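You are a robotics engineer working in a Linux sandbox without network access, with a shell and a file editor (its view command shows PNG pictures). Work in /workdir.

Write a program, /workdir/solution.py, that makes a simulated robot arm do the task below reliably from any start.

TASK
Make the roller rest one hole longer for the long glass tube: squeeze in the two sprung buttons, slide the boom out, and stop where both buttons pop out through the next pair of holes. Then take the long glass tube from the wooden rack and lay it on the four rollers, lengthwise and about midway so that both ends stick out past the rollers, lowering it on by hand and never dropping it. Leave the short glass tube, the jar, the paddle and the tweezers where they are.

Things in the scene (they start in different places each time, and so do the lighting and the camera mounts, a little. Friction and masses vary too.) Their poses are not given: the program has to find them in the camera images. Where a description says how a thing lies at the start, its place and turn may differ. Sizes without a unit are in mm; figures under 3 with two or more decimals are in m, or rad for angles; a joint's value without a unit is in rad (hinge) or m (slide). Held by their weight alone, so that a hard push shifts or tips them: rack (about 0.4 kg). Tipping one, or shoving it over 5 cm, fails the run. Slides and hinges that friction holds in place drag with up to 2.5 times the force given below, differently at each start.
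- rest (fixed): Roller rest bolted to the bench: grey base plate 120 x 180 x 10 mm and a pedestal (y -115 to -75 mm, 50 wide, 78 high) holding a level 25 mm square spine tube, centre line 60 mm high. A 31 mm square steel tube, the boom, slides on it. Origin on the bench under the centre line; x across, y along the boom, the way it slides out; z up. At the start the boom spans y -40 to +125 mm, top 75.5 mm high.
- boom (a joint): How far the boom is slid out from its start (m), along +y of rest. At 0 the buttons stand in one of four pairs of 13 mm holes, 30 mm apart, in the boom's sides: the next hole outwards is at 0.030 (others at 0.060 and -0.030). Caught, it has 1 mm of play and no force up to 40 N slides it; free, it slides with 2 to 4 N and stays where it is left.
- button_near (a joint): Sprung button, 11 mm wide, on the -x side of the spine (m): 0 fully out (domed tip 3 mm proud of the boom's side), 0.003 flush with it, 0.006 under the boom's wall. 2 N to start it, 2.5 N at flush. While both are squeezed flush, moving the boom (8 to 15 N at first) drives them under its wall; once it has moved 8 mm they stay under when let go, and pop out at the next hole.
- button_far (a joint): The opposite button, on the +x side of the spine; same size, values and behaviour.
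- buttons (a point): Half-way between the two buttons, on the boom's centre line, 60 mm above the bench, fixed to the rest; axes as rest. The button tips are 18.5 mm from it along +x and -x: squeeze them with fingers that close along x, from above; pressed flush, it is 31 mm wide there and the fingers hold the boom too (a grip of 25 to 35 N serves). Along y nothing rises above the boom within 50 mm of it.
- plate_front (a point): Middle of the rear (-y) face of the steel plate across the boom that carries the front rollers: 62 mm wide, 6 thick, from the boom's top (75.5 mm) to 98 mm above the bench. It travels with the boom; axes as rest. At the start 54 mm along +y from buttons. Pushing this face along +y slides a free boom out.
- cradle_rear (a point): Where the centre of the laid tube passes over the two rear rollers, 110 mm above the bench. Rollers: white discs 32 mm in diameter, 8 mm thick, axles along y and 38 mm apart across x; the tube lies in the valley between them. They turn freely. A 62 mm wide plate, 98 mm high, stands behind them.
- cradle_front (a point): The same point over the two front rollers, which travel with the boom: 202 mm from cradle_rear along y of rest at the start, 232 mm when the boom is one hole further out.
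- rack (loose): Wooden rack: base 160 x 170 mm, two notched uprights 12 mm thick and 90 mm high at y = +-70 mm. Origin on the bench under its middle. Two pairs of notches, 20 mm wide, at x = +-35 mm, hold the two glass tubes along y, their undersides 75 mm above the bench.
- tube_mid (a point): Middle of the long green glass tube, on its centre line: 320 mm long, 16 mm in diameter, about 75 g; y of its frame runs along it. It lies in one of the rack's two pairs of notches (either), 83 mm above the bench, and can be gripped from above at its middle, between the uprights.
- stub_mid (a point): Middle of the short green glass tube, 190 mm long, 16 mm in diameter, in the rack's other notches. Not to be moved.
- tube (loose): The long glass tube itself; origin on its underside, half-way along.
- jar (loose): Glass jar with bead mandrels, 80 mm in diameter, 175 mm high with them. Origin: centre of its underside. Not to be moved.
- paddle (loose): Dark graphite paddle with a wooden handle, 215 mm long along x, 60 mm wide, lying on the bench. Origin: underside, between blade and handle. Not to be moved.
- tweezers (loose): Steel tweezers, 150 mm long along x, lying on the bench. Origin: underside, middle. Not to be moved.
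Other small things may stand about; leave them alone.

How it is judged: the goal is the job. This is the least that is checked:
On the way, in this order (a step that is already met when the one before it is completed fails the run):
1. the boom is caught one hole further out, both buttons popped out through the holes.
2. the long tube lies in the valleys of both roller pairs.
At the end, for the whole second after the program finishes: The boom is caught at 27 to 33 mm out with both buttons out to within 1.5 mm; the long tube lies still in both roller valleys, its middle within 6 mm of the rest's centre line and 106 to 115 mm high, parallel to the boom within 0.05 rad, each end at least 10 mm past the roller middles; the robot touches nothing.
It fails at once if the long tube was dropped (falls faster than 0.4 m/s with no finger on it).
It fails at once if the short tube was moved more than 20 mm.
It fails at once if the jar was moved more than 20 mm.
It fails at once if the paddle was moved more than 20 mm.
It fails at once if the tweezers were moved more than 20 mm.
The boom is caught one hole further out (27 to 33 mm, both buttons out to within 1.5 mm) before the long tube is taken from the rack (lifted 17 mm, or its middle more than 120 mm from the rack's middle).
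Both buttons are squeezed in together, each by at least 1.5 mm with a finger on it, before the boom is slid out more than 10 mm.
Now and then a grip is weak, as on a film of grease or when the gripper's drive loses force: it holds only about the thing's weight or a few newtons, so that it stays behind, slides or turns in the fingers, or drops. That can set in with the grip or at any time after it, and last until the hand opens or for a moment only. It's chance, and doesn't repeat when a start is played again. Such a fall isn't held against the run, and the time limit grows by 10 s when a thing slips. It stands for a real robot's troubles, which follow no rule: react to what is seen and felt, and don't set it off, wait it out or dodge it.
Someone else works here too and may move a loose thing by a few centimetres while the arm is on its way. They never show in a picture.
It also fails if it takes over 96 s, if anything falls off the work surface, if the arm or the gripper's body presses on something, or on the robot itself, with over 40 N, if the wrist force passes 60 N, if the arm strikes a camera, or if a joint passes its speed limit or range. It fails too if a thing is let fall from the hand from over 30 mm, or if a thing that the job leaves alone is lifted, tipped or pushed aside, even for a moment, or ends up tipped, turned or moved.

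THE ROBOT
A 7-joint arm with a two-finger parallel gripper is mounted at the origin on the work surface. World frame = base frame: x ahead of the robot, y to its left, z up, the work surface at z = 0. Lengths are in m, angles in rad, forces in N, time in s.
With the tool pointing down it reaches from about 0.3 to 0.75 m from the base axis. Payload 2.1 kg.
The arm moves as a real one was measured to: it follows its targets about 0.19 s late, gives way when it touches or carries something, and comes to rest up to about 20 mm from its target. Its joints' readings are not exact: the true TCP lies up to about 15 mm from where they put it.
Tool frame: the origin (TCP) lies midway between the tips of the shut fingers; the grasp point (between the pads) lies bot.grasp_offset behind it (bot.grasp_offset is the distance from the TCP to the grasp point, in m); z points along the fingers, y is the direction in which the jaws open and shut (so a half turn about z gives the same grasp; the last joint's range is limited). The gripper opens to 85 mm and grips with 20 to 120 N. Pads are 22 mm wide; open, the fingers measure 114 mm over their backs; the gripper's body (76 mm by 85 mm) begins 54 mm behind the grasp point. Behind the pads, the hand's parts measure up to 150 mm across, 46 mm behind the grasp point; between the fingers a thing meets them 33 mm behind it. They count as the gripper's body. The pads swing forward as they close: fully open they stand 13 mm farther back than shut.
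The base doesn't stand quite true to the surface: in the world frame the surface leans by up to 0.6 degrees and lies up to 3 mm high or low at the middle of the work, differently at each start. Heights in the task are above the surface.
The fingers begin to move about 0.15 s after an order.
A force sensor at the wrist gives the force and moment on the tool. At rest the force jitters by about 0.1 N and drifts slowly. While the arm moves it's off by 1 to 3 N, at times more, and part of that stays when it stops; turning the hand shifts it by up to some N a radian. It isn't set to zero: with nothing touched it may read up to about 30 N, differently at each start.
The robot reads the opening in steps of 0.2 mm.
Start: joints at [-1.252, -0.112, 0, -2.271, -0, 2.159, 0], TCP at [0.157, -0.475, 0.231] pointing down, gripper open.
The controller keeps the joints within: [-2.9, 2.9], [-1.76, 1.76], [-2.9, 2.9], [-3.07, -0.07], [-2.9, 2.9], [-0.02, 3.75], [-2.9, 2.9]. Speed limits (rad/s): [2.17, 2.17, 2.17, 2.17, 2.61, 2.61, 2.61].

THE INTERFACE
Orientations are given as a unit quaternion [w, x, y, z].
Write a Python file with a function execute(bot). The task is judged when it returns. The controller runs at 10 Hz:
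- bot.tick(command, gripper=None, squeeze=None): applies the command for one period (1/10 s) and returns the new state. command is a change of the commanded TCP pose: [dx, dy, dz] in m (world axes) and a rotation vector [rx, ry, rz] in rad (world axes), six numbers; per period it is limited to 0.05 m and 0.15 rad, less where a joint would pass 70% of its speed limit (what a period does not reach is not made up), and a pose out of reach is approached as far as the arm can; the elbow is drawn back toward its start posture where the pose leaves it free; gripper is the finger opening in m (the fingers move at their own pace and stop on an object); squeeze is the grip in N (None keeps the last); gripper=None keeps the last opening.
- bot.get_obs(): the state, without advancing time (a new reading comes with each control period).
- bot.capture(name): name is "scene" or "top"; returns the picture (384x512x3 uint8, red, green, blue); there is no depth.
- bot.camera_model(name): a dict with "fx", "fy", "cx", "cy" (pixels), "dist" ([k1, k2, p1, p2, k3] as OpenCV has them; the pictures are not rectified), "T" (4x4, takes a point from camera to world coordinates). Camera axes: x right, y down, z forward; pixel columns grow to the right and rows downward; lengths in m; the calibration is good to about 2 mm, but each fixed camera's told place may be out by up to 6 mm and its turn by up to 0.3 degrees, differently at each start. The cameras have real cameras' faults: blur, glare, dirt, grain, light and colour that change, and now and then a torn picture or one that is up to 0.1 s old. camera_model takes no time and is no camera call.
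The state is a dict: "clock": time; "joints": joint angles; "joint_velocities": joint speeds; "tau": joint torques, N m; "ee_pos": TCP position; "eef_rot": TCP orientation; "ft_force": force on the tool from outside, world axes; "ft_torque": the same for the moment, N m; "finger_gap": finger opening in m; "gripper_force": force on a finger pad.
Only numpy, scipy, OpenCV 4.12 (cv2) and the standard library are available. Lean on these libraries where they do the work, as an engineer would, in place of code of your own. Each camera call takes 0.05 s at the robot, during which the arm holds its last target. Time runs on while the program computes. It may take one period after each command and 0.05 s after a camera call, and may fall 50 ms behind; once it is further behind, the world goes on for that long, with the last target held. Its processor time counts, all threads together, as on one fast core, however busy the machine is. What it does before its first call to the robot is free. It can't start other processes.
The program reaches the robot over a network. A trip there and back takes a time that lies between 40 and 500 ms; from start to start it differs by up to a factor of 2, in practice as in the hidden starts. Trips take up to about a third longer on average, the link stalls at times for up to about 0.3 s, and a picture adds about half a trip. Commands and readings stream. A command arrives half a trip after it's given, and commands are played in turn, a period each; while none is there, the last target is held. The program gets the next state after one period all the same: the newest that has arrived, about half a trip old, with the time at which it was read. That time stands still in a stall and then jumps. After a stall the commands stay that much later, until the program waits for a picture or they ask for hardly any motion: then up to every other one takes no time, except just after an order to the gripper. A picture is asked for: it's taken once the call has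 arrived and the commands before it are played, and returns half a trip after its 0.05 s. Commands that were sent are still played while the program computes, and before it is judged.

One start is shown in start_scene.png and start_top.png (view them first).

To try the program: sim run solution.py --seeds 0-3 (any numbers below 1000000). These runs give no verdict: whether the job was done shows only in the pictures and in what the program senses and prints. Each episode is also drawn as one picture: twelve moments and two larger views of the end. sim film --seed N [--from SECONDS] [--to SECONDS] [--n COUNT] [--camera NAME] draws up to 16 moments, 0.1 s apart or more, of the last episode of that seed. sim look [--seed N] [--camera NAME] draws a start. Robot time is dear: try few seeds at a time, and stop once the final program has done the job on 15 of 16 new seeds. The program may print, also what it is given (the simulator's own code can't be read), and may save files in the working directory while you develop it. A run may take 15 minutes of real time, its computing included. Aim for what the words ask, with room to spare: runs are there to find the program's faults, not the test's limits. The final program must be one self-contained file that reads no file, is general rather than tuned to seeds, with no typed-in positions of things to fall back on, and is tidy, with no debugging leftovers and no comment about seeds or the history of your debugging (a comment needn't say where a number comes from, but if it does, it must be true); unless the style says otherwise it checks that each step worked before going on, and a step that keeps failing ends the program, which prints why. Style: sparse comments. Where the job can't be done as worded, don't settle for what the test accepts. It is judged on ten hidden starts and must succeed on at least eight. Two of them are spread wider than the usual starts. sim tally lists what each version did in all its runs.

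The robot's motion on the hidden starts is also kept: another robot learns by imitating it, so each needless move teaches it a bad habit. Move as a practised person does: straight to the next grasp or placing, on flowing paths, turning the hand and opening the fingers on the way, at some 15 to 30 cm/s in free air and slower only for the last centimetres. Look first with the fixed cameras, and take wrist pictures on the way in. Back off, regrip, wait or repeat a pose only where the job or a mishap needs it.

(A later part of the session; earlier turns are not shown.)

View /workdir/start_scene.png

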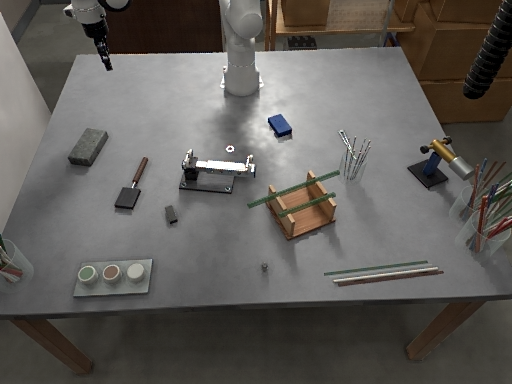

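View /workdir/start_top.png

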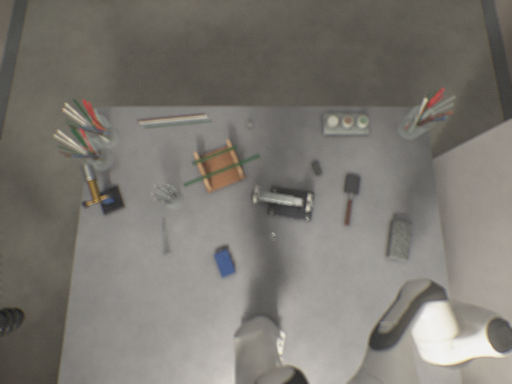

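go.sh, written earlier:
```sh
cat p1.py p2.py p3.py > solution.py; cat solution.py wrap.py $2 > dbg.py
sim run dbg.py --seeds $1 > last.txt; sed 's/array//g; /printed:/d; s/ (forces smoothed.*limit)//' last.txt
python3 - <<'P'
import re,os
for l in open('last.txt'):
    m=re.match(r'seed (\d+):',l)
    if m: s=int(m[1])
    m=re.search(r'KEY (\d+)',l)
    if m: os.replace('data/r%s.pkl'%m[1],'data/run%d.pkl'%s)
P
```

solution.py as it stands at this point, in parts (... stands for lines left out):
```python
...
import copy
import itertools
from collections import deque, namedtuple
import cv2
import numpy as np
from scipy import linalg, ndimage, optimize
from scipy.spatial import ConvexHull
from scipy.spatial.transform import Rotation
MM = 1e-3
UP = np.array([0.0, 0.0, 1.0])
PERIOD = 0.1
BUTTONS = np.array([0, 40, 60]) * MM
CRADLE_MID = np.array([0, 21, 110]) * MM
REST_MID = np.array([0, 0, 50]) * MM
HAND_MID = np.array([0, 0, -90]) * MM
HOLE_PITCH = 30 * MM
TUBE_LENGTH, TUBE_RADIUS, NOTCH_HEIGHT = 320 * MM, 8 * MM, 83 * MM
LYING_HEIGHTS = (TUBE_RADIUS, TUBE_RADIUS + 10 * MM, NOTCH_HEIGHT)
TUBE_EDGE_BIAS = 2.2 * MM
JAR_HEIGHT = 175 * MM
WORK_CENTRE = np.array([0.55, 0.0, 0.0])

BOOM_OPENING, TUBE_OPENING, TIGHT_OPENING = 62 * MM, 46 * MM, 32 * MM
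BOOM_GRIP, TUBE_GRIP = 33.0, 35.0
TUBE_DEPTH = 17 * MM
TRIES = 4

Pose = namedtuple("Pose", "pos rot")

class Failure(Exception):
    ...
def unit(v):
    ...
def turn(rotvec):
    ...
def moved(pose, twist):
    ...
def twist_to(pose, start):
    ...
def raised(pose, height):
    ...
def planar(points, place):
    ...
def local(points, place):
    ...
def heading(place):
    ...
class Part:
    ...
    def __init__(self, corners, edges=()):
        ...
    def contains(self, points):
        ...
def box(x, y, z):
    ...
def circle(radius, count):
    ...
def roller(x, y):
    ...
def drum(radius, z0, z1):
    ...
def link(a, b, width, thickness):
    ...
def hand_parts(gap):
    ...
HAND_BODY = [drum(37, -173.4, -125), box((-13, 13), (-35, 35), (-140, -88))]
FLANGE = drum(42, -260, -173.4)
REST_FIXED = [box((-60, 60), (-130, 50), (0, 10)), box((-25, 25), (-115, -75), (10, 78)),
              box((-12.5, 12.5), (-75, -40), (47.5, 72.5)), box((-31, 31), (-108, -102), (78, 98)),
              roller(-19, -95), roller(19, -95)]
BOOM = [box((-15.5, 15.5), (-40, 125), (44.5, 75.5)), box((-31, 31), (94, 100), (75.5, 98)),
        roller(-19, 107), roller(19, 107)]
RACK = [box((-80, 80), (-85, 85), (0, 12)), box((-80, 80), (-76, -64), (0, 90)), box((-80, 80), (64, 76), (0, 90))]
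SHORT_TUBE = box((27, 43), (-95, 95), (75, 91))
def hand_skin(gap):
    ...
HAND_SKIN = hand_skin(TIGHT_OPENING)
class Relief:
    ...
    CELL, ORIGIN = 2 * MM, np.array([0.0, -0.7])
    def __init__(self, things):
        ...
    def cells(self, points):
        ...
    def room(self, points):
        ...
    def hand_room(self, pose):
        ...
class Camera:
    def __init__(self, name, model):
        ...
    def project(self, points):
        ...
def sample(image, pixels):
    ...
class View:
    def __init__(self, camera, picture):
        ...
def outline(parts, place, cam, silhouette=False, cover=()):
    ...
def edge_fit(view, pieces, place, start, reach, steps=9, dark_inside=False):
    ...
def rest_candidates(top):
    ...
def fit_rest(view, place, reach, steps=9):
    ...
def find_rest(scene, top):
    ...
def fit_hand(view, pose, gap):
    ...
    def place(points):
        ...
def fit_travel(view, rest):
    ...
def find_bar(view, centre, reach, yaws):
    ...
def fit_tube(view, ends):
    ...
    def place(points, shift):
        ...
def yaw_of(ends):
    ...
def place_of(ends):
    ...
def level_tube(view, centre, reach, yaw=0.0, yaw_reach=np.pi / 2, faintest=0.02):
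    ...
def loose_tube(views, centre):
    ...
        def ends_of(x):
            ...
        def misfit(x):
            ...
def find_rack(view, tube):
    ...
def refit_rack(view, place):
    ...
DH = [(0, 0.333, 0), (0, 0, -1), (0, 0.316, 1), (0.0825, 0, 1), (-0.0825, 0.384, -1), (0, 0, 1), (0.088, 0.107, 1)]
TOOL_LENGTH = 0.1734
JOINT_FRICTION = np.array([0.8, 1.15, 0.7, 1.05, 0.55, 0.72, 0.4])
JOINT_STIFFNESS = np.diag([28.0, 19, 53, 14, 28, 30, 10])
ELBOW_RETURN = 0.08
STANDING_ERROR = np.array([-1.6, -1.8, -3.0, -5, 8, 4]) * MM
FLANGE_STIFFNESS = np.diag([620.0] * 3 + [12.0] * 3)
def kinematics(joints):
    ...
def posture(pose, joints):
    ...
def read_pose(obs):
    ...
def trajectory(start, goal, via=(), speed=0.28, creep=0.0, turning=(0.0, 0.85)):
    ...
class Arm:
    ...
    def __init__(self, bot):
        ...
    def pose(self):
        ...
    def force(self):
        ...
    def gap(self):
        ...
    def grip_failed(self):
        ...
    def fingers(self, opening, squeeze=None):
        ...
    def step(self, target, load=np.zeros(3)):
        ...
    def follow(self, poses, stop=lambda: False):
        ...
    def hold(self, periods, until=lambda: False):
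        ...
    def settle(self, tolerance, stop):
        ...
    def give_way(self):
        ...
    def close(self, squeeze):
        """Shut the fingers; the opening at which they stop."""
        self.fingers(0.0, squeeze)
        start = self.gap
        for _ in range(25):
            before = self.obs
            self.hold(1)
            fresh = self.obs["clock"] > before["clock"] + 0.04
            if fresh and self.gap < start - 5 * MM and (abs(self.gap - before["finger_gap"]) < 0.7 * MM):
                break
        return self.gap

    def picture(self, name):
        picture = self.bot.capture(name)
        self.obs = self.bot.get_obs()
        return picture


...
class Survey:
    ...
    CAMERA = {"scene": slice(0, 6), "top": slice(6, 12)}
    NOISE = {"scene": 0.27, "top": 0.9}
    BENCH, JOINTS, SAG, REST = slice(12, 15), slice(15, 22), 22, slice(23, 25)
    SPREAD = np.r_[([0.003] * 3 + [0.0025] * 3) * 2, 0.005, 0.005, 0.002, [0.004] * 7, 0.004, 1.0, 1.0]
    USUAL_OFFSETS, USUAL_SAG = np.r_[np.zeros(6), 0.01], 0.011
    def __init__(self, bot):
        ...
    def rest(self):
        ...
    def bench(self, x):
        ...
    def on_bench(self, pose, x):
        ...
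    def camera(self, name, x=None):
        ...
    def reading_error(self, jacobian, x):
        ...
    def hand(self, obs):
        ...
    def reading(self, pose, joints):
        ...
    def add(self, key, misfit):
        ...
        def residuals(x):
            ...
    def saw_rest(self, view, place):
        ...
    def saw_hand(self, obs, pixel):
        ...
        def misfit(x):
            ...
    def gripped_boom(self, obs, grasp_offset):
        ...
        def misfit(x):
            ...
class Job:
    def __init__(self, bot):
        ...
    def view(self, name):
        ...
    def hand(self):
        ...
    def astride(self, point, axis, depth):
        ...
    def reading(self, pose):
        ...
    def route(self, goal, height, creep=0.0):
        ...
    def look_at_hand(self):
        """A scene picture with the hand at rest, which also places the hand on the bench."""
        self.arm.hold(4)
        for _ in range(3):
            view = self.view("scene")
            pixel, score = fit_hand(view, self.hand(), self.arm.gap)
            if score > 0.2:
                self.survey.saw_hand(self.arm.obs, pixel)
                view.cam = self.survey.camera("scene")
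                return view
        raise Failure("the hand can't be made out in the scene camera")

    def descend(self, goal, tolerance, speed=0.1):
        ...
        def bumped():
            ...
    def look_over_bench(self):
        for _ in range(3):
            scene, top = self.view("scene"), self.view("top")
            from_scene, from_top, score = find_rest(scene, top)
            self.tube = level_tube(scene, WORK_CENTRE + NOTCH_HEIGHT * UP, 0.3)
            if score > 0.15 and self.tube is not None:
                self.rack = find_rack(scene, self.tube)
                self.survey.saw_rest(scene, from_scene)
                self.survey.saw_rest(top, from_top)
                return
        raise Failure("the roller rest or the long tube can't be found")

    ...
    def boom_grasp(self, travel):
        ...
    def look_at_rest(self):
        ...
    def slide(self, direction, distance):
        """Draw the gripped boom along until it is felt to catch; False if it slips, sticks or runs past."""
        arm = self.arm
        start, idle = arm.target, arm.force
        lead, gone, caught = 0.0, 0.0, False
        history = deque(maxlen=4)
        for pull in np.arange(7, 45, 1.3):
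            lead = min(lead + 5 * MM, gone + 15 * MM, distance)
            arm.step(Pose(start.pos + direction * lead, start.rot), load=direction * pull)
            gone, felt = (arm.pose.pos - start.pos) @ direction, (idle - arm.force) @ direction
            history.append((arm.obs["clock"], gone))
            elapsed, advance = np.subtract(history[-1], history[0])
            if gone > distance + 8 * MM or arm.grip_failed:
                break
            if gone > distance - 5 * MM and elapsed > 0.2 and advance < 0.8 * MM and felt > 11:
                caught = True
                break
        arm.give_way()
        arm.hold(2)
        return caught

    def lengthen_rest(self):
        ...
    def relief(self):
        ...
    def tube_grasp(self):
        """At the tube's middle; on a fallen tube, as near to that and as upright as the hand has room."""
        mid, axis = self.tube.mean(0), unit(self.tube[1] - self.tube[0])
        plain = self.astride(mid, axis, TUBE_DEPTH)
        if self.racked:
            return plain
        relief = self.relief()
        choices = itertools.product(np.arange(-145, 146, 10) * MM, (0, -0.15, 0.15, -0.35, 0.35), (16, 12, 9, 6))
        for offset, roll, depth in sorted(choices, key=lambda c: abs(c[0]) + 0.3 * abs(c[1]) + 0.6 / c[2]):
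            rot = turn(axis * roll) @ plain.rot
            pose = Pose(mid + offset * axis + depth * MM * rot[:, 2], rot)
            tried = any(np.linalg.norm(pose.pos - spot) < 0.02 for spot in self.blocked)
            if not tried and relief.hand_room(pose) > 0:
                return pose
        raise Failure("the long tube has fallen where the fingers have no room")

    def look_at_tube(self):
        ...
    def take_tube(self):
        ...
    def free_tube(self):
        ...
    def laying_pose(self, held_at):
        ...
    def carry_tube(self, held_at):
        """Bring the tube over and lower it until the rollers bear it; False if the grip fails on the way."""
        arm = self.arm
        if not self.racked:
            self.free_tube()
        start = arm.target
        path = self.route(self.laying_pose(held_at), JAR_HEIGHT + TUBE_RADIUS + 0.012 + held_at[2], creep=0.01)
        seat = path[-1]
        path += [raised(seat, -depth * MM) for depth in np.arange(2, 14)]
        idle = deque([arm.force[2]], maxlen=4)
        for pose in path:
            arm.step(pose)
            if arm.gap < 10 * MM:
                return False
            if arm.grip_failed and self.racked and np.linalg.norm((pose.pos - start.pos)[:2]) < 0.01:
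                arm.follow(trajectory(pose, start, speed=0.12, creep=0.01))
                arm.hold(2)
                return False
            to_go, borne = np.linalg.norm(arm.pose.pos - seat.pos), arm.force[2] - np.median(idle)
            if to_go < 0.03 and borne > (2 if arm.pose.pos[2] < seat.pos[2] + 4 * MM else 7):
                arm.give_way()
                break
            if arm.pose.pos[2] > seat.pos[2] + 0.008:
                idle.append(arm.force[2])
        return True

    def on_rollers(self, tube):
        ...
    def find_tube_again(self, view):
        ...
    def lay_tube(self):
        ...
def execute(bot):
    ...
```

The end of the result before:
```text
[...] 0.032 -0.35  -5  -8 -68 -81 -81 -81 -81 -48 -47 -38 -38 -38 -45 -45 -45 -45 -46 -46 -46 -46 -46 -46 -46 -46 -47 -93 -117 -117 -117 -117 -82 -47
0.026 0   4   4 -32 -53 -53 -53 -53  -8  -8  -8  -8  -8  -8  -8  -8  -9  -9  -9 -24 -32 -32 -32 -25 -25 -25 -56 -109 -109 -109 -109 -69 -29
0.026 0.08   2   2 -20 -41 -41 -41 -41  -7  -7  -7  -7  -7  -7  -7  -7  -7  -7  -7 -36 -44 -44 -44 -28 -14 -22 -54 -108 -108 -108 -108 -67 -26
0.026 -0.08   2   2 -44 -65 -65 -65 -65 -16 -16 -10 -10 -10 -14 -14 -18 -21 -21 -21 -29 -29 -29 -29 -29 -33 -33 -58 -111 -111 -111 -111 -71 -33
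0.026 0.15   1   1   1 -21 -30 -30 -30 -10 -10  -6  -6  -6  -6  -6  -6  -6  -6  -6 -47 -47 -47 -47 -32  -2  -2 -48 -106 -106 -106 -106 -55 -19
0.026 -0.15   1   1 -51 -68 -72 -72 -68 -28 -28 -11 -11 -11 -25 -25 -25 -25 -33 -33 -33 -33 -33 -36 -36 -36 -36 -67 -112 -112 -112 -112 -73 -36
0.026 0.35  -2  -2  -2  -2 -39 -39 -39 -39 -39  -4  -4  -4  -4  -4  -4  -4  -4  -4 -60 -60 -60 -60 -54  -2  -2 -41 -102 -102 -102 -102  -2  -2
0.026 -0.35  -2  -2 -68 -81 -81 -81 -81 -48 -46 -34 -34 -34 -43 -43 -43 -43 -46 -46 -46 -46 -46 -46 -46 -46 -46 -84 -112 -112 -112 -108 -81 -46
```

```bash
cd /workdir; python3 - <<'E'
s=open('p1.py').read()
s=s.replace("46 * MM, 32 * MM","46 * MM, 27 * MM")
open('p1.py','w').write(s)
s=open('p2.py').read()
a=s.index("        start = self.gap\n");b=s.index("    def picture")
s=s[:a]+'''        start, steady = self.gap, 0
        for _ in range(25):
            before = self.obs
            self.hold(1)
            if self.obs["clock"] > before["clock"] + 0.04 and self.gap < start - 5 * MM:
                steady = steady + 1 if abs(self.gap - before["finger_gap"]) < 0.7 * MM else 0
            if steady > (1 if self.grip_failed else 0):
                break
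        return self.gap

'''+s[b:]
open('p2.py','w').write(s)
s=open('p3.py').read()
a=s.index("        choices = itertools");b=s.index('        raise Failure("the long tube has fallen')
s=s[:a]+'''        choices = sorted(itertools.product(np.arange(-150, 151, 10) * MM, (0, -0.15, 0.15, -0.35, 0.35), (16, 12, 9, 6)),
                         key=lambda c: abs(c[0]) + 0.3 * abs(c[1]) + 0.6 / c[2])
        for least_room, (offset, roll, depth) in itertools.product((0, -5 * MM), choices):
            rot = turn(axis * roll) @ plain.rot
            pose = Pose(mid + offset * axis + depth * MM * rot[:, 2], rot)
            tried = any(np.linalg.norm(pose.pos - spot) < 0.02 for spot in self.blocked)
            if not tried and relief.hand_room(pose) > least_room:
                return pose
'''+s[b:]
s=s.replace("if score > 0.2:","if score > 0.15:").replace("if score > 0.15 and self.tube","if score > 0.13 and self.tube")
s=s.replace("                caught = True\n","                caught = gone < distance + 4.5 * MM\n")
s=s.replace("if not self.racked:\n            self.free_tube()","if not self.racked:\n            self.free_tube()")
open('p3.py','w').write(s)
E
cat p1.py p2.py p3.py > solution.py; awk 'length>120{print FILENAME": "FNR}' solution.py; wc -l solution.py; sed -n '/^# The arm/,$p' solution.py | head -c 29000
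```

```bash
cd /workdir; bash go.sh 17-20 inj_drop.py | grep -v -e KEY -e fit_hand -e drawn; sim tally | tail -2
```

```text
solution.py: 837
978 solution.py
# The arm

DH = [(0, 0.333, 0), (0, 0, -1), (0, 0.316, 1), (0.0825, 0, 1), (-0.0825, 0.384, -1), (0, 0, 1), (0.088, 0.107, 1)]
TOOL_LENGTH = 0.1734
JOINT_FRICTION = np.array([0.8, 1.15, 0.7, 1.05, 0.55, 0.72, 0.4])
JOINT_STIFFNESS = np.diag([28.0, 19, 53, 14, 28, 30, 10])
ELBOW_RETURN = 0.08
STANDING_ERROR = np.array([-1.6, -1.8, -3.0, -5, 8, 4]) * MM
FLANGE_STIFFNESS = np.diag([620.0] * 3 + [12.0] * 3)


def kinematics(joints):
    """The TCP pose, and the Jacobians of the TCP and of the flange."""
    T, frames = np.eye(4), []
    for (a, d, twist), q in zip(DH, joints):
        c, s, ca, sa = np.cos(q), np.sin(q), 1 - abs(twist), twist
        T = T @ [[c, -s, 0, a], [s * ca, c * ca, -sa, -sa * d], [s * sa, c * sa, ca, ca * d], [0, 0, 0, 1]]
        frames.append(T[:3])
    axes, origins = np.array(frames)[:, :, 2], np.array(frames)[:, :, 3]
    tcp = origins[-1] + TOOL_LENGTH * axes[-1]
    return Pose(tcp, T[:3, :3]), *[np.hstack([np.cross(axes, p - origins), axes]).T for p in (tcp, origins[-1])]


def posture(pose, joints):
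    """Joint angles that reach a pose, approached in steps from the given ones."""
    for _ in range(20):
        now, jacobian, _ = kinematics(joints)
        rows = np.vstack([jacobian, 0.3 * np.eye(7)[2]])
        change = np.linalg.lstsq(rows, np.r_[twist_to(pose, now), -0.3 * joints[2]], rcond=0.01)[0]
        joints = joints + change / max(1, np.abs(change).max() / 0.35)
        if np.abs(change).max() < 0.02:
            break
    return joints


def read_pose(obs):
    return Pose(np.array(obs["ee_pos"]), Rotation.from_quat(obs["eef_rot"], scalar_first=True).as_matrix())


def trajectory(start, goal, via=(), speed=0.28, creep=0.0, turning=(0.0, 0.85)):
    """One pose per period along a rounded path: the last `creep` metres slowly, the turn within a share of the way."""
    corners = np.array([start.pos, *via, goal.pos])
    marks = np.r_[0, np.cumsum(np.linalg.norm(np.diff(corners, axis=0), axis=1) + 1e-6)]
    count = max(int(marks[-1] / MM), 12)
    points = np.stack([np.interp(np.linspace(0, marks[-1], count), marks, c) for c in corners.T], 1)
    padded = np.pad(points, ((60, 60), (0, 0)), "reflect", reflect_type="odd")
    points = ndimage.gaussian_filter1d(padded, 14, axis=0)[60:-60]
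    rotvec = twist_to(goal, start)[3:]
    share = np.clip((np.linspace(0, 1, count) - turning[0]) / (turning[1] - turning[0]), 0, 1)
    share = share * share * (3 - 2 * share)
    ds = np.linalg.norm(np.diff(points, axis=0), axis=1)
    s = np.cumsum(ds) - ds / 2
    left = ds.sum() - s
    v = np.minimum(np.sqrt(1.2 * np.minimum(s, 0.7 * left)) + 1e-3, speed)
    if creep:
        v = np.minimum(v, np.sqrt(0.035 ** 2 + 0.7 * np.maximum(left - creep, 0)))
    times = np.r_[0, np.cumsum(np.maximum(ds / v, np.diff(share) * np.linalg.norm(rotvec) / 1.0) + 1e-6)]
    at = np.linspace(0, times[-1], int(np.ceil(times[-1] / PERIOD)) + 1)[1:]
    table = np.stack([np.interp(at, times, c) for c in (*points.T, share)], 1)
    return [Pose(row[:3], turn(rotvec * row[3]) @ start.rot) for row in table]


class Arm:
    """Follows poses given in the arm's own readings, making up for the friction in its joints."""

    def __init__(self, bot):
        self.bot = bot
        self.obs = bot.get_obs()
        self.target = self.sent = self.pose
        self.drag = np.zeros(7)
        self.opening = self.squeeze = None

    @property
    def pose(self):
        return read_pose(self.obs)

    @property
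    def force(self):
        return np.array(self.obs["ft_force"])

    @property
    def gap(self):
        return self.obs["finger_gap"]

    @property
    def grip_failed(self):
        return self.obs["gripper_force"] < 0.35 * self.squeeze

    def fingers(self, opening, squeeze=None):
        self.opening, self.squeeze = opening, squeeze

    def step(self, target, load=np.zeros(3)):
        """One period toward target, leaning with the force `load`."""
        joints = self.obs["joints"]
        _, jacobian, flange = kinematics(joints)
        swivel = linalg.null_space(jacobian)[:, 0]
        inverse = np.linalg.pinv(jacobian)
        motion = inverse @ twist_to(target, self.target) - ELBOW_RETURN * joints[2] * swivel[2] * swivel
        self.drag = np.clip(self.drag + motion / 0.003, -1, 1)
        torque = 0.85 * JOINT_FRICTION * self.drag + load @ jacobian[:3]
        stiffness = JOINT_STIFFNESS + flange.T @ FLANGE_STIFFNESS @ flange
        order = moved(target, jacobian @ np.linalg.solve(stiffness, torque) - STANDING_ERROR)
        # The controller forgets what it clips, so clip here and send the remainder later.
        change = twist_to(order, self.sent)
        change /= max(1, np.linalg.norm(change[:3]) / 0.045, np.linalg.norm(change[3:]) / 0.13,
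                      np.abs(inverse @ change).max() / 0.125)
        self.obs = self.bot.tick(change, gripper=self.opening, squeeze=self.squeeze)
        self.target, self.sent = target, moved(self.sent, change)

    def follow(self, poses, stop=lambda: False):
        """Run through the poses; False if `stop` cut it short."""
        for pose in poses:
            self.step(pose)
            if stop():
                return False
        return True

    def hold(self, periods, until=lambda: False):
        self.follow([self.target] * periods, until)

    def settle(self, tolerance, stop):
        """See a descent out, then nudge the hand if it is off by more than the tolerances along tool x and y."""
        goal = self.target
        self.hold(12, lambda: stop() or np.linalg.norm(self.pose.pos - goal.pos) < 7.5 * MM)
        for _ in range(3):
            error = (goal.pos - self.pose.pos) @ goal.rot[:, :2]
            off = np.abs(error) > tolerance
            if stop() or not off.any():
                return
            self.step(Pose(self.target.pos + 0.35 * goal.rot[:, :2] @ (error * off), goal.rot))
            self.hold(7, lambda: np.all(np.abs((goal.pos - self.pose.pos) @ goal.rot[:, :2]) < tolerance))

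    def give_way(self):
        """Take the present pose as the target, so that the arm leans on nothing."""
        self.target = self.pose

    def close(self, squeeze):
        """Shut the fingers; the opening at which they stop."""
        self.fingers(0.0, squeeze)
        start, steady = self.gap, 0
        for _ in range(25):
            before = self.obs
            self.hold(1)
            if self.obs["clock"] > before["clock"] + 0.04 and self.gap < start - 5 * MM:
                steady = steady + 1 if abs(self.gap - before["finger_gap"]) < 0.7 * MM else 0
            if steady > (1 if self.grip_failed else 0):
                break
        return self.gap

    def picture(self, name):
        picture = self.bot.capture(name)
        self.obs = self.bot.get_obs()
        return picture


# What is known of cameras, bench and arm

class Survey:
    """Least-squares estimate of the cameras' errors, the bench's lean, the joints' offsets and the rest's place."""

    CAMERA = {"scene": slice(0, 6), "top": slice(6, 12)}
    NOISE = {"scene": 0.27, "top": 0.9}
    BENCH, JOINTS, SAG, REST = slice(12, 15), slice(15, 22), 22, slice(23, 25)
    SPREAD = np.r_[([0.003] * 3 + [0.0025] * 3) * 2, 0.005, 0.005, 0.002, [0.004] * 7, 0.004, 1.0, 1.0]
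    USUAL_OFFSETS, USUAL_SAG = np.r_[np.zeros(6), 0.01], 0.011

    def __init__(self, bot):
        self.told = {name: Camera(name, bot.camera_model(name)) for name in self.CAMERA}
        self.x = np.zeros(len(self.SPREAD))
        self.rest_yaw = 0.0
        self.misfits = {}

    @property
    def rest(self):
        return np.r_[self.x[self.REST], self.rest_yaw]

    def bench(self, x):
        roll, pitch, height = x[self.BENCH]
        rot = turn([roll, pitch, 0])
        return Pose(WORK_CENTRE + height * UP - rot @ WORK_CENTRE, rot)

    def on_bench(self, pose, x):
        bench = self.bench(x)
        return Pose((pose.pos - bench.pos) @ bench.rot, bench.rot.T @ pose.rot)

    def camera(self, name, x=None):
        x = self.x if x is None else x
        cam = copy.copy(self.told[name])
        cam.eye, cam.rot = self.on_bench(moved(Pose(cam.eye, cam.rot), x[self.CAMERA[name]]), x)
        return cam

    def reading_error(self, jacobian, x):
        """From the pose the arm reads to its true one: offsets of the joints, and their yielding to gravity."""
        return jacobian @ (self.USUAL_OFFSETS + x[self.JOINTS] - (self.USUAL_SAG + x[self.SAG]) * jacobian[2])

    def hand(self, obs):
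        """The hand's pose on the bench, as a function of the estimate."""
        pose, jacobian = read_pose(obs), kinematics(obs["joints"])[1]
        return lambda x: self.on_bench(moved(pose, self.reading_error(jacobian, x)), x)

    def reading(self, pose, joints):
        """What the arm will read when the hand is at this pose on the bench."""
        bench = self.bench(self.x)
        pose = Pose(bench.rot @ pose.pos + bench.pos, bench.rot @ pose.rot)
        return moved(pose, -self.reading_error(kinematics(posture(pose, joints))[1], self.x))

    def add(self, key, misfit):
        self.misfits[key] = misfit

        def residuals(x):
            return np.concatenate([x / self.SPREAD, *[f(x) for f in self.misfits.values()]])

        for _ in range(2):
            slope = optimize.approx_fprime(self.x, residuals, 1e-6)
            self.x = self.x - np.linalg.lstsq(slope, residuals(self.x), rcond=None)[0]

    def saw_rest(self, view, place):
        pixel, noise = view.cam.project(planar(REST_MID, place)), self.NOISE[view.cam.name]
        if view.cam.name == "scene":
            self.rest_yaw = place[2]
        if not self.misfits:
            self.x[self.REST] = place[:2]
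        self.add(view.cam.name, lambda x: (
            self.camera(view.cam.name, x).project(REST_MID + np.r_[x[self.REST], 0]) - pixel) / noise)

    def saw_hand(self, obs, pixel):
        hand = self.hand(obs)

        def misfit(x):
            pose = hand(x)
            return (self.camera("scene", x).project(pose.pos + pose.rot @ HAND_MID) - pixel) / self.NOISE["scene"]

        self.add(obs["clock"], misfit)

    def gripped_boom(self, obs, grasp_offset):
        hand, across = self.hand(obs), np.cross(heading(self.rest), UP)

        def misfit(x):
            pose = hand(x)
            return [(pose.pos - grasp_offset * pose.rot[:, 2] - np.r_[x[self.REST], 0]) @ across / (0.6 * MM)]

        self.add("grip", misfit)


# The job

class Job:
    def __init__(self, bot):
        self.survey = Survey(bot)
        self.arm = Arm(bot)
        self.grasp_offset = bot.grasp_offset
        self.home = self.arm.target
        self.tube = self.rack = None
        self.racked = True
        self.blocked = []

    def view(self, name):
        return View(self.survey.camera(name), self.arm.picture(name))

    def hand(self):
        return self.survey.hand(self.arm.obs)(self.survey.x)

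    def astride(self, point, axis, depth):
        """The hand's pose across a bar, from above, its fingertips `depth` past a point on the bar."""
        down = unit(axis * axis[2] - UP)
        poses = [Pose(point + depth * down, np.c_[x, np.cross(down, x), down]) for x in (axis, -axis)]
        poses.sort(key=lambda pose: -pose.rot[:, 0] @ self.arm.target.rot[:, 0])
        return poses[0 if abs(posture(poses[0], self.arm.obs["joints"])[6]) < 2.75 else 1]

    def reading(self, pose):
        return self.survey.reading(pose, self.arm.obs["joints"])

    def route(self, goal, height, creep=0.0):
        """A path to a pose on the bench that crosses at no less than this height and comes down from above."""
        start, end = self.arm.target, self.reading(goal)
        height += end.pos[2] - goal.pos[2]
        run = (end.pos - start.pos) * [1, 1, 0]
        rise = [np.r_[start.pos[:2], height]] if start.pos[2] < height - 0.01 else []
        top = np.r_[end.pos[:2], max(height, end.pos[2])]
        via = [*rise, top - min(0.02, np.linalg.norm(run) / 3) * unit(run), (top + end.pos) / 2]
        return trajectory(start, end, via, creep=creep, turning=(0.25, 0.75) if rise else (0, 0.85))

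    def look_at_hand(self):
        """A scene picture with the hand at rest, which also places the hand on the bench."""
        self.arm.hold(4)
        for _ in range(3):
            view = self.view("scene")
            pixel, score = fit_hand(view, self.hand(), self.arm.gap)
            if score > 0.15:
                self.survey.saw_hand(self.arm.obs, pixel)
                view.cam = self.survey.camera("scene")
                return view
        raise Failure("the hand can't be made out in the scene camera")

    def descend(self, goal, tolerance, speed=0.1):
        """Lower the open fingers round something; False, and back up, if they meet anything."""
        arm = self.arm
        start, end, idle = arm.target, self.reading(goal), arm.force

        def bumped():
            return (arm.force - idle)[2] > 8 and arm.pose.pos[2] > end.pos[2] + 7 * MM

        via = [raised(end, 0.75 * (start.pos[2] - end.pos[2])).pos]
        if arm.follow(trajectory(start, end, via, speed, creep=0.006, turning=(0, 0.4)), bumped):
            arm.settle(tolerance, bumped)
        if bumped():
            arm.follow(trajectory(arm.target, start))
            return False
        return True

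    def look_over_bench(self):
        for _ in range(3):
            scene, top = self.view("scene"), self.view("top")
            from_scene, from_top, score = find_rest(scene, top)
            self.tube = level_tube(scene, WORK_CENTRE + NOTCH_HEIGHT * UP, 0.3)
            if score > 0.13 and self.tube is not None:
                self.rack = find_rack(scene, self.tube)
                self.survey.saw_rest(scene, from_scene)
                self.survey.saw_rest(top, from_top)
                return
        raise Failure("the roller rest or the long tube can't be found")

    # The boom

    def boom_grasp(self, travel):
        """On the buttons; on a boom that is part of the way, at a spot that stays off the hole they must enter."""
        shift = max(travel - 2 * MM, 0) if travel < HOLE_PITCH else travel - 2 * HOLE_PITCH
        rest = self.survey.rest
        return self.astride(planar(BUTTONS + [0, shift, 0], rest), heading(rest), self.grasp_offset - 5 * MM)

    def look_at_rest(self):
        view, before = self.look_at_hand(), self.survey.rest
        place, _ = fit_rest(view, before, (0.008, 0.016, 0.03))
        agrees = np.linalg.norm((place - before)[:2]) < 4 * MM
        self.survey.saw_rest(view, (place + before) / 2 if agrees else place)

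    def slide(self, direction, distance):
        """Draw the gripped boom along until it is felt to catch; False if it slips, sticks or runs past."""
        arm = self.arm
        start, idle = arm.target, arm.force
        lead, gone, caught = 0.0, 0.0, False
        history = deque(maxlen=4)
        for pull in np.arange(7, 45, 1.3):
            lead = min(lead + 5 * MM, gone + 15 * MM, distance)
            arm.step(Pose(start.pos + direction * lead, start.rot), load=direction * pull)
            gone, felt = (arm.pose.pos - start.pos) @ direction, (idle - arm.force) @ direction
            history.append((arm.obs["clock"], gone))
            elapsed, advance = np.subtract(history[-1], history[0])
            if gone > distance + 8 * MM or arm.grip_failed:
                break
            if gone > distance - 5 * MM and elapsed > 0.2 and advance < 0.8 * MM and felt > 11:
                caught = gone < distance + 4.5 * MM
                break
        arm.give_way()
        arm.hold(2)
        return caught

    def lengthen_rest(self):
        arm, survey = self.arm, self.survey
        arm.fingers(BOOM_OPENING)
        arm.follow(self.route(raised(self.boom_grasp(0), 0.06), JAR_HEIGHT + 0.015))
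        self.look_at_rest()
        travel = 0.0
        for _ in range(TRIES):
            if not self.descend(self.boom_grasp(travel), (4.5 * MM, 6 * MM)):
                self.look_at_rest()
                continue
            caught = False
            if 27 * MM < arm.close(BOOM_GRIP) < 35 * MM and not arm.grip_failed:
                arm.give_way()
                gripping = arm.obs
                caught = self.slide(heading(survey.rest) * np.sign(HOLE_PITCH - travel), abs(HOLE_PITCH - travel))
                survey.gripped_boom(gripping, self.grasp_offset)
            arm.fingers(BOOM_OPENING)
            arm.hold(2)
            if not caught:
                # Slipping fingers end up hiding the boom's front from the camera.
                arm.follow(trajectory(arm.target, self.reading(self.boom_grasp(0))))
                arm.hold(2)
            for _ in range(2 if caught else 1):
                travel = fit_travel(self.view("scene"), survey.rest)
                if caught and abs(travel - HOLE_PITCH) < 6 * MM:
                    return
        raise Failure("the boom doesn't catch in the next hole")

    # The tube

    def relief(self):
        rest = self.survey.rest
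        boom = rest + HOLE_PITCH * heading(rest)
        return Relief([(REST_FIXED, rest), (BOOM, boom), (RACK + [SHORT_TUBE], self.rack)])

    def tube_grasp(self):
        """At the tube's middle; on a fallen tube, as near to that and as upright as the hand has room."""
        mid, axis = self.tube.mean(0), unit(self.tube[1] - self.tube[0])
        plain = self.astride(mid, axis, TUBE_DEPTH)
        if self.racked:
            return plain
        relief = self.relief()
        choices = sorted(itertools.product(np.arange(-150, 151, 10) * MM, (0, -0.15, 0.15, -0.35, 0.35), (16, 12, 9, 6)),
                         key=lambda c: abs(c[0]) + 0.3 * abs(c[1]) + 0.6 / c[2])
        for least_room, (offset, roll, depth) in itertools.product((0, -5 * MM), choices):
            rot = turn(axis * roll) @ plain.rot
            pose = Pose(mid + offset * axis + depth * MM * rot[:, 2], rot)
            tried = any(np.linalg.norm(pose.pos - spot) < 0.02 for spot in self.blocked)
            if not tried and relief.hand_room(pose) > least_room:
                return pose
        raise Failure("the long tube has fallen where the fingers have no room")

    def look_at_tube(self):
        """Sight the tube again from just above, as it may have been moved; False if it has left the rack."""
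        view = self.look_at_hand()
        level = abs(self.tube[1, 2] - self.tube[0, 2]) < 0.01
        tube = level_tube(view, self.tube.mean(0), 0.07, yaw_of(self.tube), 0.45) if level else None
        if tube is None:
            return not self.racked
        if self.racked:
            beside = local(np.r_[self.rack[:2], 0], place_of(self.tube))
            self.rack = np.r_[planar(beside, place_of(tube))[:2], self.rack[2] + yaw_of(tube) - yaw_of(self.tube)]
        self.tube = tube
        return True

    def take_tube(self):
        """Close on the tube; its middle in the tool frame, or None if the fingers didn't get it."""
        arm = self.arm
        arm.fingers(TUBE_OPENING if self.racked else TIGHT_OPENING)
        pose = self.tube_grasp()
        if np.linalg.norm(pose.pos - self.hand().pos) > 0.02:
            hover = raised(pose, max(0.05, 0.115 - pose.pos[2]))
            arm.follow(self.route(hover, 0.15 if self.racked else JAR_HEIGHT + 0.015))
            if not self.look_at_tube():
                return None
            pose = self.tube_grasp()
        if not self.descend(pose, (10 * MM, 2 * MM), 0.1 if self.racked else 0.04):
            self.blocked.append(pose.pos)
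            return None
        if not 12 * MM < arm.close(TUBE_GRIP if self.racked else 2 * TUBE_GRIP) < 20 * MM or arm.grip_failed:
            return None
        hand = self.hand()
        return (self.tube.mean(0) - hand.pos) @ hand.rot * [1, 0, 1]

    def free_tube(self):
        """Lift a fallen tube slowly, first sideways if it lies under something."""
        arm, relief, hand = self.arm, self.relief(), self.hand()
        across = unit(np.cross(self.tube[1] - self.tube[0], UP))
        flanks = np.concatenate([np.linspace(*self.tube, 80) + side * TUBE_RADIUS * across for side in (-1, 1)])
        shifts = [d * across + 0.01 * UP for d in sorted(np.arange(-0.06, 0.061, 0.005), key=abs)]
        shift = next((s for s in shifts if relief.room(flanks + s) > 0
                      and relief.hand_room(Pose(hand.pos + s, hand.rot)) > 0), shifts[0])
        aside = Pose(arm.target.pos + shift, arm.target.rot)
        clear = raised(aside, max(0.12 - self.tube[:, 2].min(), 0.02))
        arm.follow(trajectory(arm.target, aside, speed=0.04) + trajectory(aside, clear, speed=0.08))

    def laying_pose(self, held_at):
        """The hand's pose that seats the tube, as near midway as leaves the fingers clear of the rollers."""
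        rest, relief = self.survey.rest, self.relief()
        seat = self.astride(planar(CRADLE_MID, rest), heading(rest), 0)
        poses = [Pose(seat.pos - seat.rot @ held_at + shift * heading(rest), seat.rot)
                 for shift in sorted(np.arange(-22, 23, 2) * MM, key=abs)]
        return next((pose for pose in poses if min(relief.hand_room(Pose(pose.pos + d * heading(rest), pose.rot))
                                                   for d in (-4 * MM, 4 * MM)) > 0), poses[0])

    def carry_tube(self, held_at):
        """Bring the tube over and lower it until the rollers bear it; False if the grip fails on the way."""
        arm = self.arm
        if not self.racked:
            self.free_tube()
        start = arm.target
        path = self.route(self.laying_pose(held_at), JAR_HEIGHT + TUBE_RADIUS + 0.012 + held_at[2], creep=0.01)
        seat = path[-1]
        path += [raised(seat, -depth * MM) for depth in np.arange(2, 14)]
        idle = deque([arm.force[2]], maxlen=4)
        for pose in path:
            arm.step(pose)
            if arm.gap < 10 * MM:
                return False
            if arm.grip_failed and self.racked and np.linalg.norm((pose.pos - start.pos)[:2]) < 0.01:
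                arm.follow(trajectory(pose, start, speed=0.12, creep=0.01))
                arm.hold(2)
                return False
            to_go, borne = np.linalg.norm(arm.pose.pos - seat.pos), arm.force[2] - np.median(idle)
            if to_go < 0.03 and borne > (2 if arm.pose.pos[2] < seat.pos[2] + 4 * MM else 7):
                arm.give_way()
                break
            if arm.pose.pos[2] > seat.pos[2] + 0.008:
                idle.append(arm.force[2])
        return True

    def on_rollers(self, tube):
        if tube is None:
            return False
        ends = local(tube, self.survey.rest) - CRADLE_MID
        return np.abs(ends[:, [0, 2]]).max() < 13 * MM and abs(ends[:, 1].mean()) < 30 * MM

    def find_tube_again(self, view):
        """Look for it in its notches, and else with both cameras, the arm out of their way."""
        tube = level_tube(view, self.tube.mean(0), 0.03, yaw_of(self.tube), 0.1) if self.racked else None
        if tube is not None and np.abs(local(tube, place_of(self.tube))[:, 0]).max() < 7 * MM:
            self.tube = tube
            return
        centre = np.r_[(self.tube.mean(0)[:2] + self.survey.rest[:2]) / 2, 0.05]
        self.arm.follow(self.route(self.home, self.home.pos[2]))
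        for _ in range(3):
            scene, top = self.view("scene"), self.view("top")
            tube = loose_tube([scene, top], centre)
            if tube is not None:
                lying_at = min(LYING_HEIGHTS, key=lambda z: abs(tube[:, 2].mean() - z))
                if np.abs(tube[:, 2] - lying_at).max() < 9 * MM:
                    tube[:, 2] = lying_at
                self.tube, self.racked, self.rack = tube, False, refit_rack(scene, self.rack)
                return
        raise Failure("the long tube is lost from sight")

    def lay_tube(self):
        arm = self.arm
        for _ in range(TRIES):
            held_at = self.take_tube()
            lowered = held_at is not None and self.carry_tube(held_at)
            arm.fingers(TUBE_OPENING if self.racked else TIGHT_OPENING)
            arm.hold(3)
            if lowered:
                arm.follow(trajectory(arm.target, raised(arm.target, 0.07)))
            view, rest = self.view("scene"), self.survey.rest
            if lowered and self.on_rollers(level_tube(view, planar(CRADLE_MID, rest), 0.03, rest[2], 0.07, 0.01)):
                return
            self.find_tube_again(view)
            if self.on_rollers(self.tube):
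                return
        raise Failure("the long tube can't be brought onto the rollers")


def execute(bot):
    job = Job(bot)
    try:
        job.look_over_bench()
        job.lengthen_rest()
        job.lay_tube()
    except Failure as failure:
        print("Stopped:", failure)
    else:
        print("The boom is one hole further out and the long tube lies on the rollers.")
```

```text
seed 17: ran (45.55 s, 0.52 s of it while the program computed)
  peaks: {'wrist_N': 16.95, 'joint_speed': 0.43}
    0.8 level_tube [ 631.3 -280.   619.9   39.8]
    0.8 INJ [-11.3  38.4   0. ] 0.3882899355052438 0.0062575480950831635
    5.8 descend (True, ([ 0.5,  0.8,  5.4,  2.5, -0.6,  0.3]))
    6.7 close gap 30.7 F 37 moved [-1.6  0.9 -6.  -3.   1.6  1.2] dF [-2.1  0.2  1.6]
    8.3 slide False
    9.9 fit_travel 30.0
    10.8 descend (True, ([ 2.5,  3.1, -0.1, -5. , -5.4, -1.9]))
    11.6 close gap 30.7 F 38 moved [-2.7 -2.5 -0.6  2.  11.8  2.6] dF [-4.9  0.5  2.4]
    14.8 slide False
    16.1 fit_travel 29.7
    17.3 descend (True, ([ 1.9, -1.8, -0.1, -3.3,  0.8,  2.9]))
    18.1 close gap 30.7 F 35 moved [-1.7  1.1  0.1 -0.3 -2.5  0.2] dF [-0.4 -1.3  0.2]
    19.6 slide True
    20.2 fit_travel 29.7
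    20.2 tube_grasp [ 0.  0. 17.]
    22.5 level_tube [ 124.4 -141.1   96.9  177.7]
    22.5 tube_grasp [ 0.  0. 17.]
    23.7 descend (True, ([-0.2,  0.3,  6.2, -3. , -1.6, -2. ]))
    24.7 close gap 14.8 F 35 moved [ 0.5 -0.1 -6.6 -0.1 -1.1  0. ] dF [-0.2  0.2  2.2]
    26.4 carry_tube (False, ([ 2.9,  0.6, 30.7, -2.7, -2.1, -0.1]))
    27.1 level_tube [ 144.  -144.8  104.8  152.6]
    30.9 loose_tube [ 590.7 -277.     7.7  572.2   42.5    8.9]
    30.9 tube_grasp [150.  -0.   9.]
    34.4 level_tube [  88.8 -163.4   51.2  154.4]
    34.4 tube_grasp [140.   0.   9.]
    37.9 descend (True, ([-0.5,  2. ,  4.2, -1.3, -3.8,  3.6]))
    38.6 close gap 13.2 F 70 moved [ 2.3 -0.4  0.8 -2.7 -5.2 -0.8] dF [  2.1  -1.3 -10.6]
    42.5 carry_tube (True, ([0., 0., 0., 0., 0., 0.]))
    44.1 level_tube [  -1.  -162.    -2.1  158. ]
    The boom is one hole further out and the long tube lies on the rollers.
seed 18: ran (46.91 s, 0.57 s of it while the program computed)
  peaks: {'wrist_N': 17.01, 'joint_speed': 0.46}
    1.0 level_tube [ 702.6 -159.2  666.9  158.8]
    1.0 INJ [ -4.  -39.8   0. ] 0.24737323051904864 0.004379692511901553
    6.8 descend (True, ([0.1, 0.1, 2.6, 0.8, 3.1, 0. ]))
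    7.8 close gap 30.9 F 36 moved [-0.6  1.1 -2.7 -4.6 -3.1  2.6] dF [-0.9 -0.1  1. ]
    9.4 slide False
    11.0 fit_travel 27.6
    11.9 descend (True, ([ 1.2, -1.7,  0.2, -0.2, -3.9,  0.9]))
    12.8 close gap 30.9 F 37 moved [-1.2  3.5 -0.7 -3.3  9.5  3.4] dF [-3.7 -0.7  1.9]
    14.2 slide True
    15.1 fit_travel 30.3
    15.1 tube_grasp [ 0.  0. 17.]
    17.8 level_tube [ 227.3 -171.   133.9  135.1]
    17.8 tube_grasp [ 0.  0. 17.]
    19.3 descend (True, ([ 1. ,  1.2,  4.4, -5.3, -2.4,  2.1]))
    20.3 close gap 14.8 F 35 moved [ 0.7 -1.2 -4.3 -0.2 -1.7 -1.7] dF [-0.3  0.1  1.5]
    22.1 carry_tube (False, ([35.6, -1.6, 67.7,  1.9,  5.7,  4.9]))
    23.0 level_tube None
    27.4 loose_tube [ 566.8 -104.7    8.4  590.8  214.4   11.5]
    27.4 tube_grasp [140.  -0.   9.]
    31.4 level_tube [  89.8 -163.    51.6  158.7]
    31.4 tube_grasp [140.  -0.   9.]
    34.9 descend (True, ([ 0.6,  1.2,  7.3, -2.5, -5.4, -1.4]))
    35.7 close gap 13.2 F 69 moved [ 2.8 -0.2 -0.7 -2.1 -9.1  0. ] dF [-0.2  0.5  3.3]
    39.8 carry_tube (True, ([0., 0., 0., 0., 0., 0.]))
    41.5 level_tube None
    45.3 loose_tube [481.  -84.9 111.3 538.3 229.9 110.7]
    The boom is one hole further out and the long tube lies on the rollers.
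seed 19: ran (39.68 s, 0.38 s of it while the program computed)
  peaks: {'wrist_N': 17.99, 'joint_speed': 0.43}
    0.7 level_tube [658.3 -40.1 524.5 255. ]
    0.7 INJ [-27.5 -29.1   0. ] 0.4158344479969155 0.0024889682045395375
    6.0 descend (True, ([ 0.4,  0.2,  5.9,  1.9,  2.2, -0.1]))
    6.8 close gap 30.7 F 35 moved [-1.1  1.7 -6.4 -2.7 -1.   1.8] dF [-0.2  0.2 -0.2]
    8.1 slide False
    9.4 fit_travel 28.0
    10.5 descend (True, ([ 0.5, -2.4,  0.1, -2.4,  3.5,  2.5]))
    11.3 close gap 30.9 F 39 moved [-0.5  3.1 -0.1 -1.5  4.4  2.8] dF [-5.6 -0.8  3.5]
    12.7 slide True
    13.4 fit_travel 30.5
    13.4 tube_grasp [ 0.  0. 17.]
    15.9 level_tube [205.   19.5  18.9 284.7]
    15.9 tube_grasp [ 0.  0. 17.]
    17.3 descend (True, ([-0.7, -0.2,  6.1, -1.9, -3. ,  0.8]))
    18.1 close gap 14.8 F 35 moved [ 0.9  0.1 -5.8  0.5 -2.4 -0.2] dF [-0.2 -0.1  1.3]
    19.9 carry_tube (False, ([17.5,  4.7, 59.2, -3.3,  1.8,  6.2]))
    20.7 level_tube None
    24.4 loose_tube [ 591.9 -105.3   11.1  517.6  206.    12.4]
    24.4 tube_grasp [-10.   0.   9.]
    28.7 level_tube None
    28.7 tube_grasp [-10.   0.   9.]
    32.0 descend (True, ([-0.7,  0.6,  6. , -2.9, -3.5, -1.6]))
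    32.7 close gap 13.2 F 69 moved [ 2.4  0.6 -0.8 -0.3 -7.   2.1] dF [-1.1 -0.2  4.3]
    36.8 carry_tube (True, ([0., 0., 0., 0., 0., 0.]))
    38.3 level_tube [   2.7 -150.    -1.4  166. ]
    The boom is one hole further out and the long tube lies on the rollers.
seed 20: ran (49.44 s, 0.8 s of it while the program computed)
  peaks: {'wrist_N': 29.46, 'joint_speed': 0.51}
    0.8 level_tube [ 761.7 -200.7  653.7  100.5]
    0.8 INJ [-28.5  28.1   0. ] 0.5567211230284755 0.002203055180813052
    5.9 descend (True, ([-0.4,  0.8,  4.9,  2.8, -0.6,  0.1]))
    6.7 close gap 30.9 F 34 moved [-0.4  1.3 -5.5 -2.5 -0.3  3.5] dF [-2.1 -0.4  1.5]
    8.2 slide False
    9.8 fit_travel 30.9
    10.9 descend (True, ([ 2.5,  3.1, -0.5, -4.6, -4.5, -1.8]))
    11.7 close gap 30.9 F 35 moved [-2.4 -0.9  0.   2.1 10.1  5.5] dF [-4.1  1.1  2.2]
    13.4 slide True
    14.1 fit_travel 29.5
    14.1 tube_grasp [ 0.  0. 17.]
    16.8 level_tube [297.1 -77.2 190.5 220.3]
    16.8 tube_grasp [ 0.  0. 17.]
    18.1 descend (True, ([-0.7,  1.3,  4. , -3.2, -4. , -2.3]))
    19.0 close gap 14.8 F 35 moved [ 0.6 -0.8 -4.3 -1.8 -1.7  0.5] dF [0.  0.2 1. ]
    21.1 carry_tube (False, ([26.4,  0.5, 56.5, -0.2, -0.8,  9.6]))
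    21.9 level_tube None
    25.7 loose_tube [ 527.3 -236.2   21.1  350.7   30.3    8. ]
    25.7 tube_grasp [-70.  -0.   9.]
    29.2 tube_grasp [-70.  -0.   9.]
    35.1 descend (True, ([ 4.6,  5.6,  5. ,  8.2, -6.6, 13.3]))
    35.8 close gap 13.6 F 69 moved [-0.2 -2.5 -0.2 -1.   0.3  3.2] dF [ 1.5 -1.2 -0.7]
    40.8 carry_tube (True, ([-16.2,   0.1,   8.9,  -5.3,  37.7, -21.7]))
    42.5 level_tube None
    46.1 loose_tube None
    47.0 loose_tube None
    47.9 loose_tube None
    Stopped: the long tube is lost from sight
4 run
version 11, dbg.py: 4 runs, on seeds 17-20; peak wrist force 30 N, highest fall 158 mm, largest shift of a thing to be left alone 19 mm
The program as it stands hasn't run.
```

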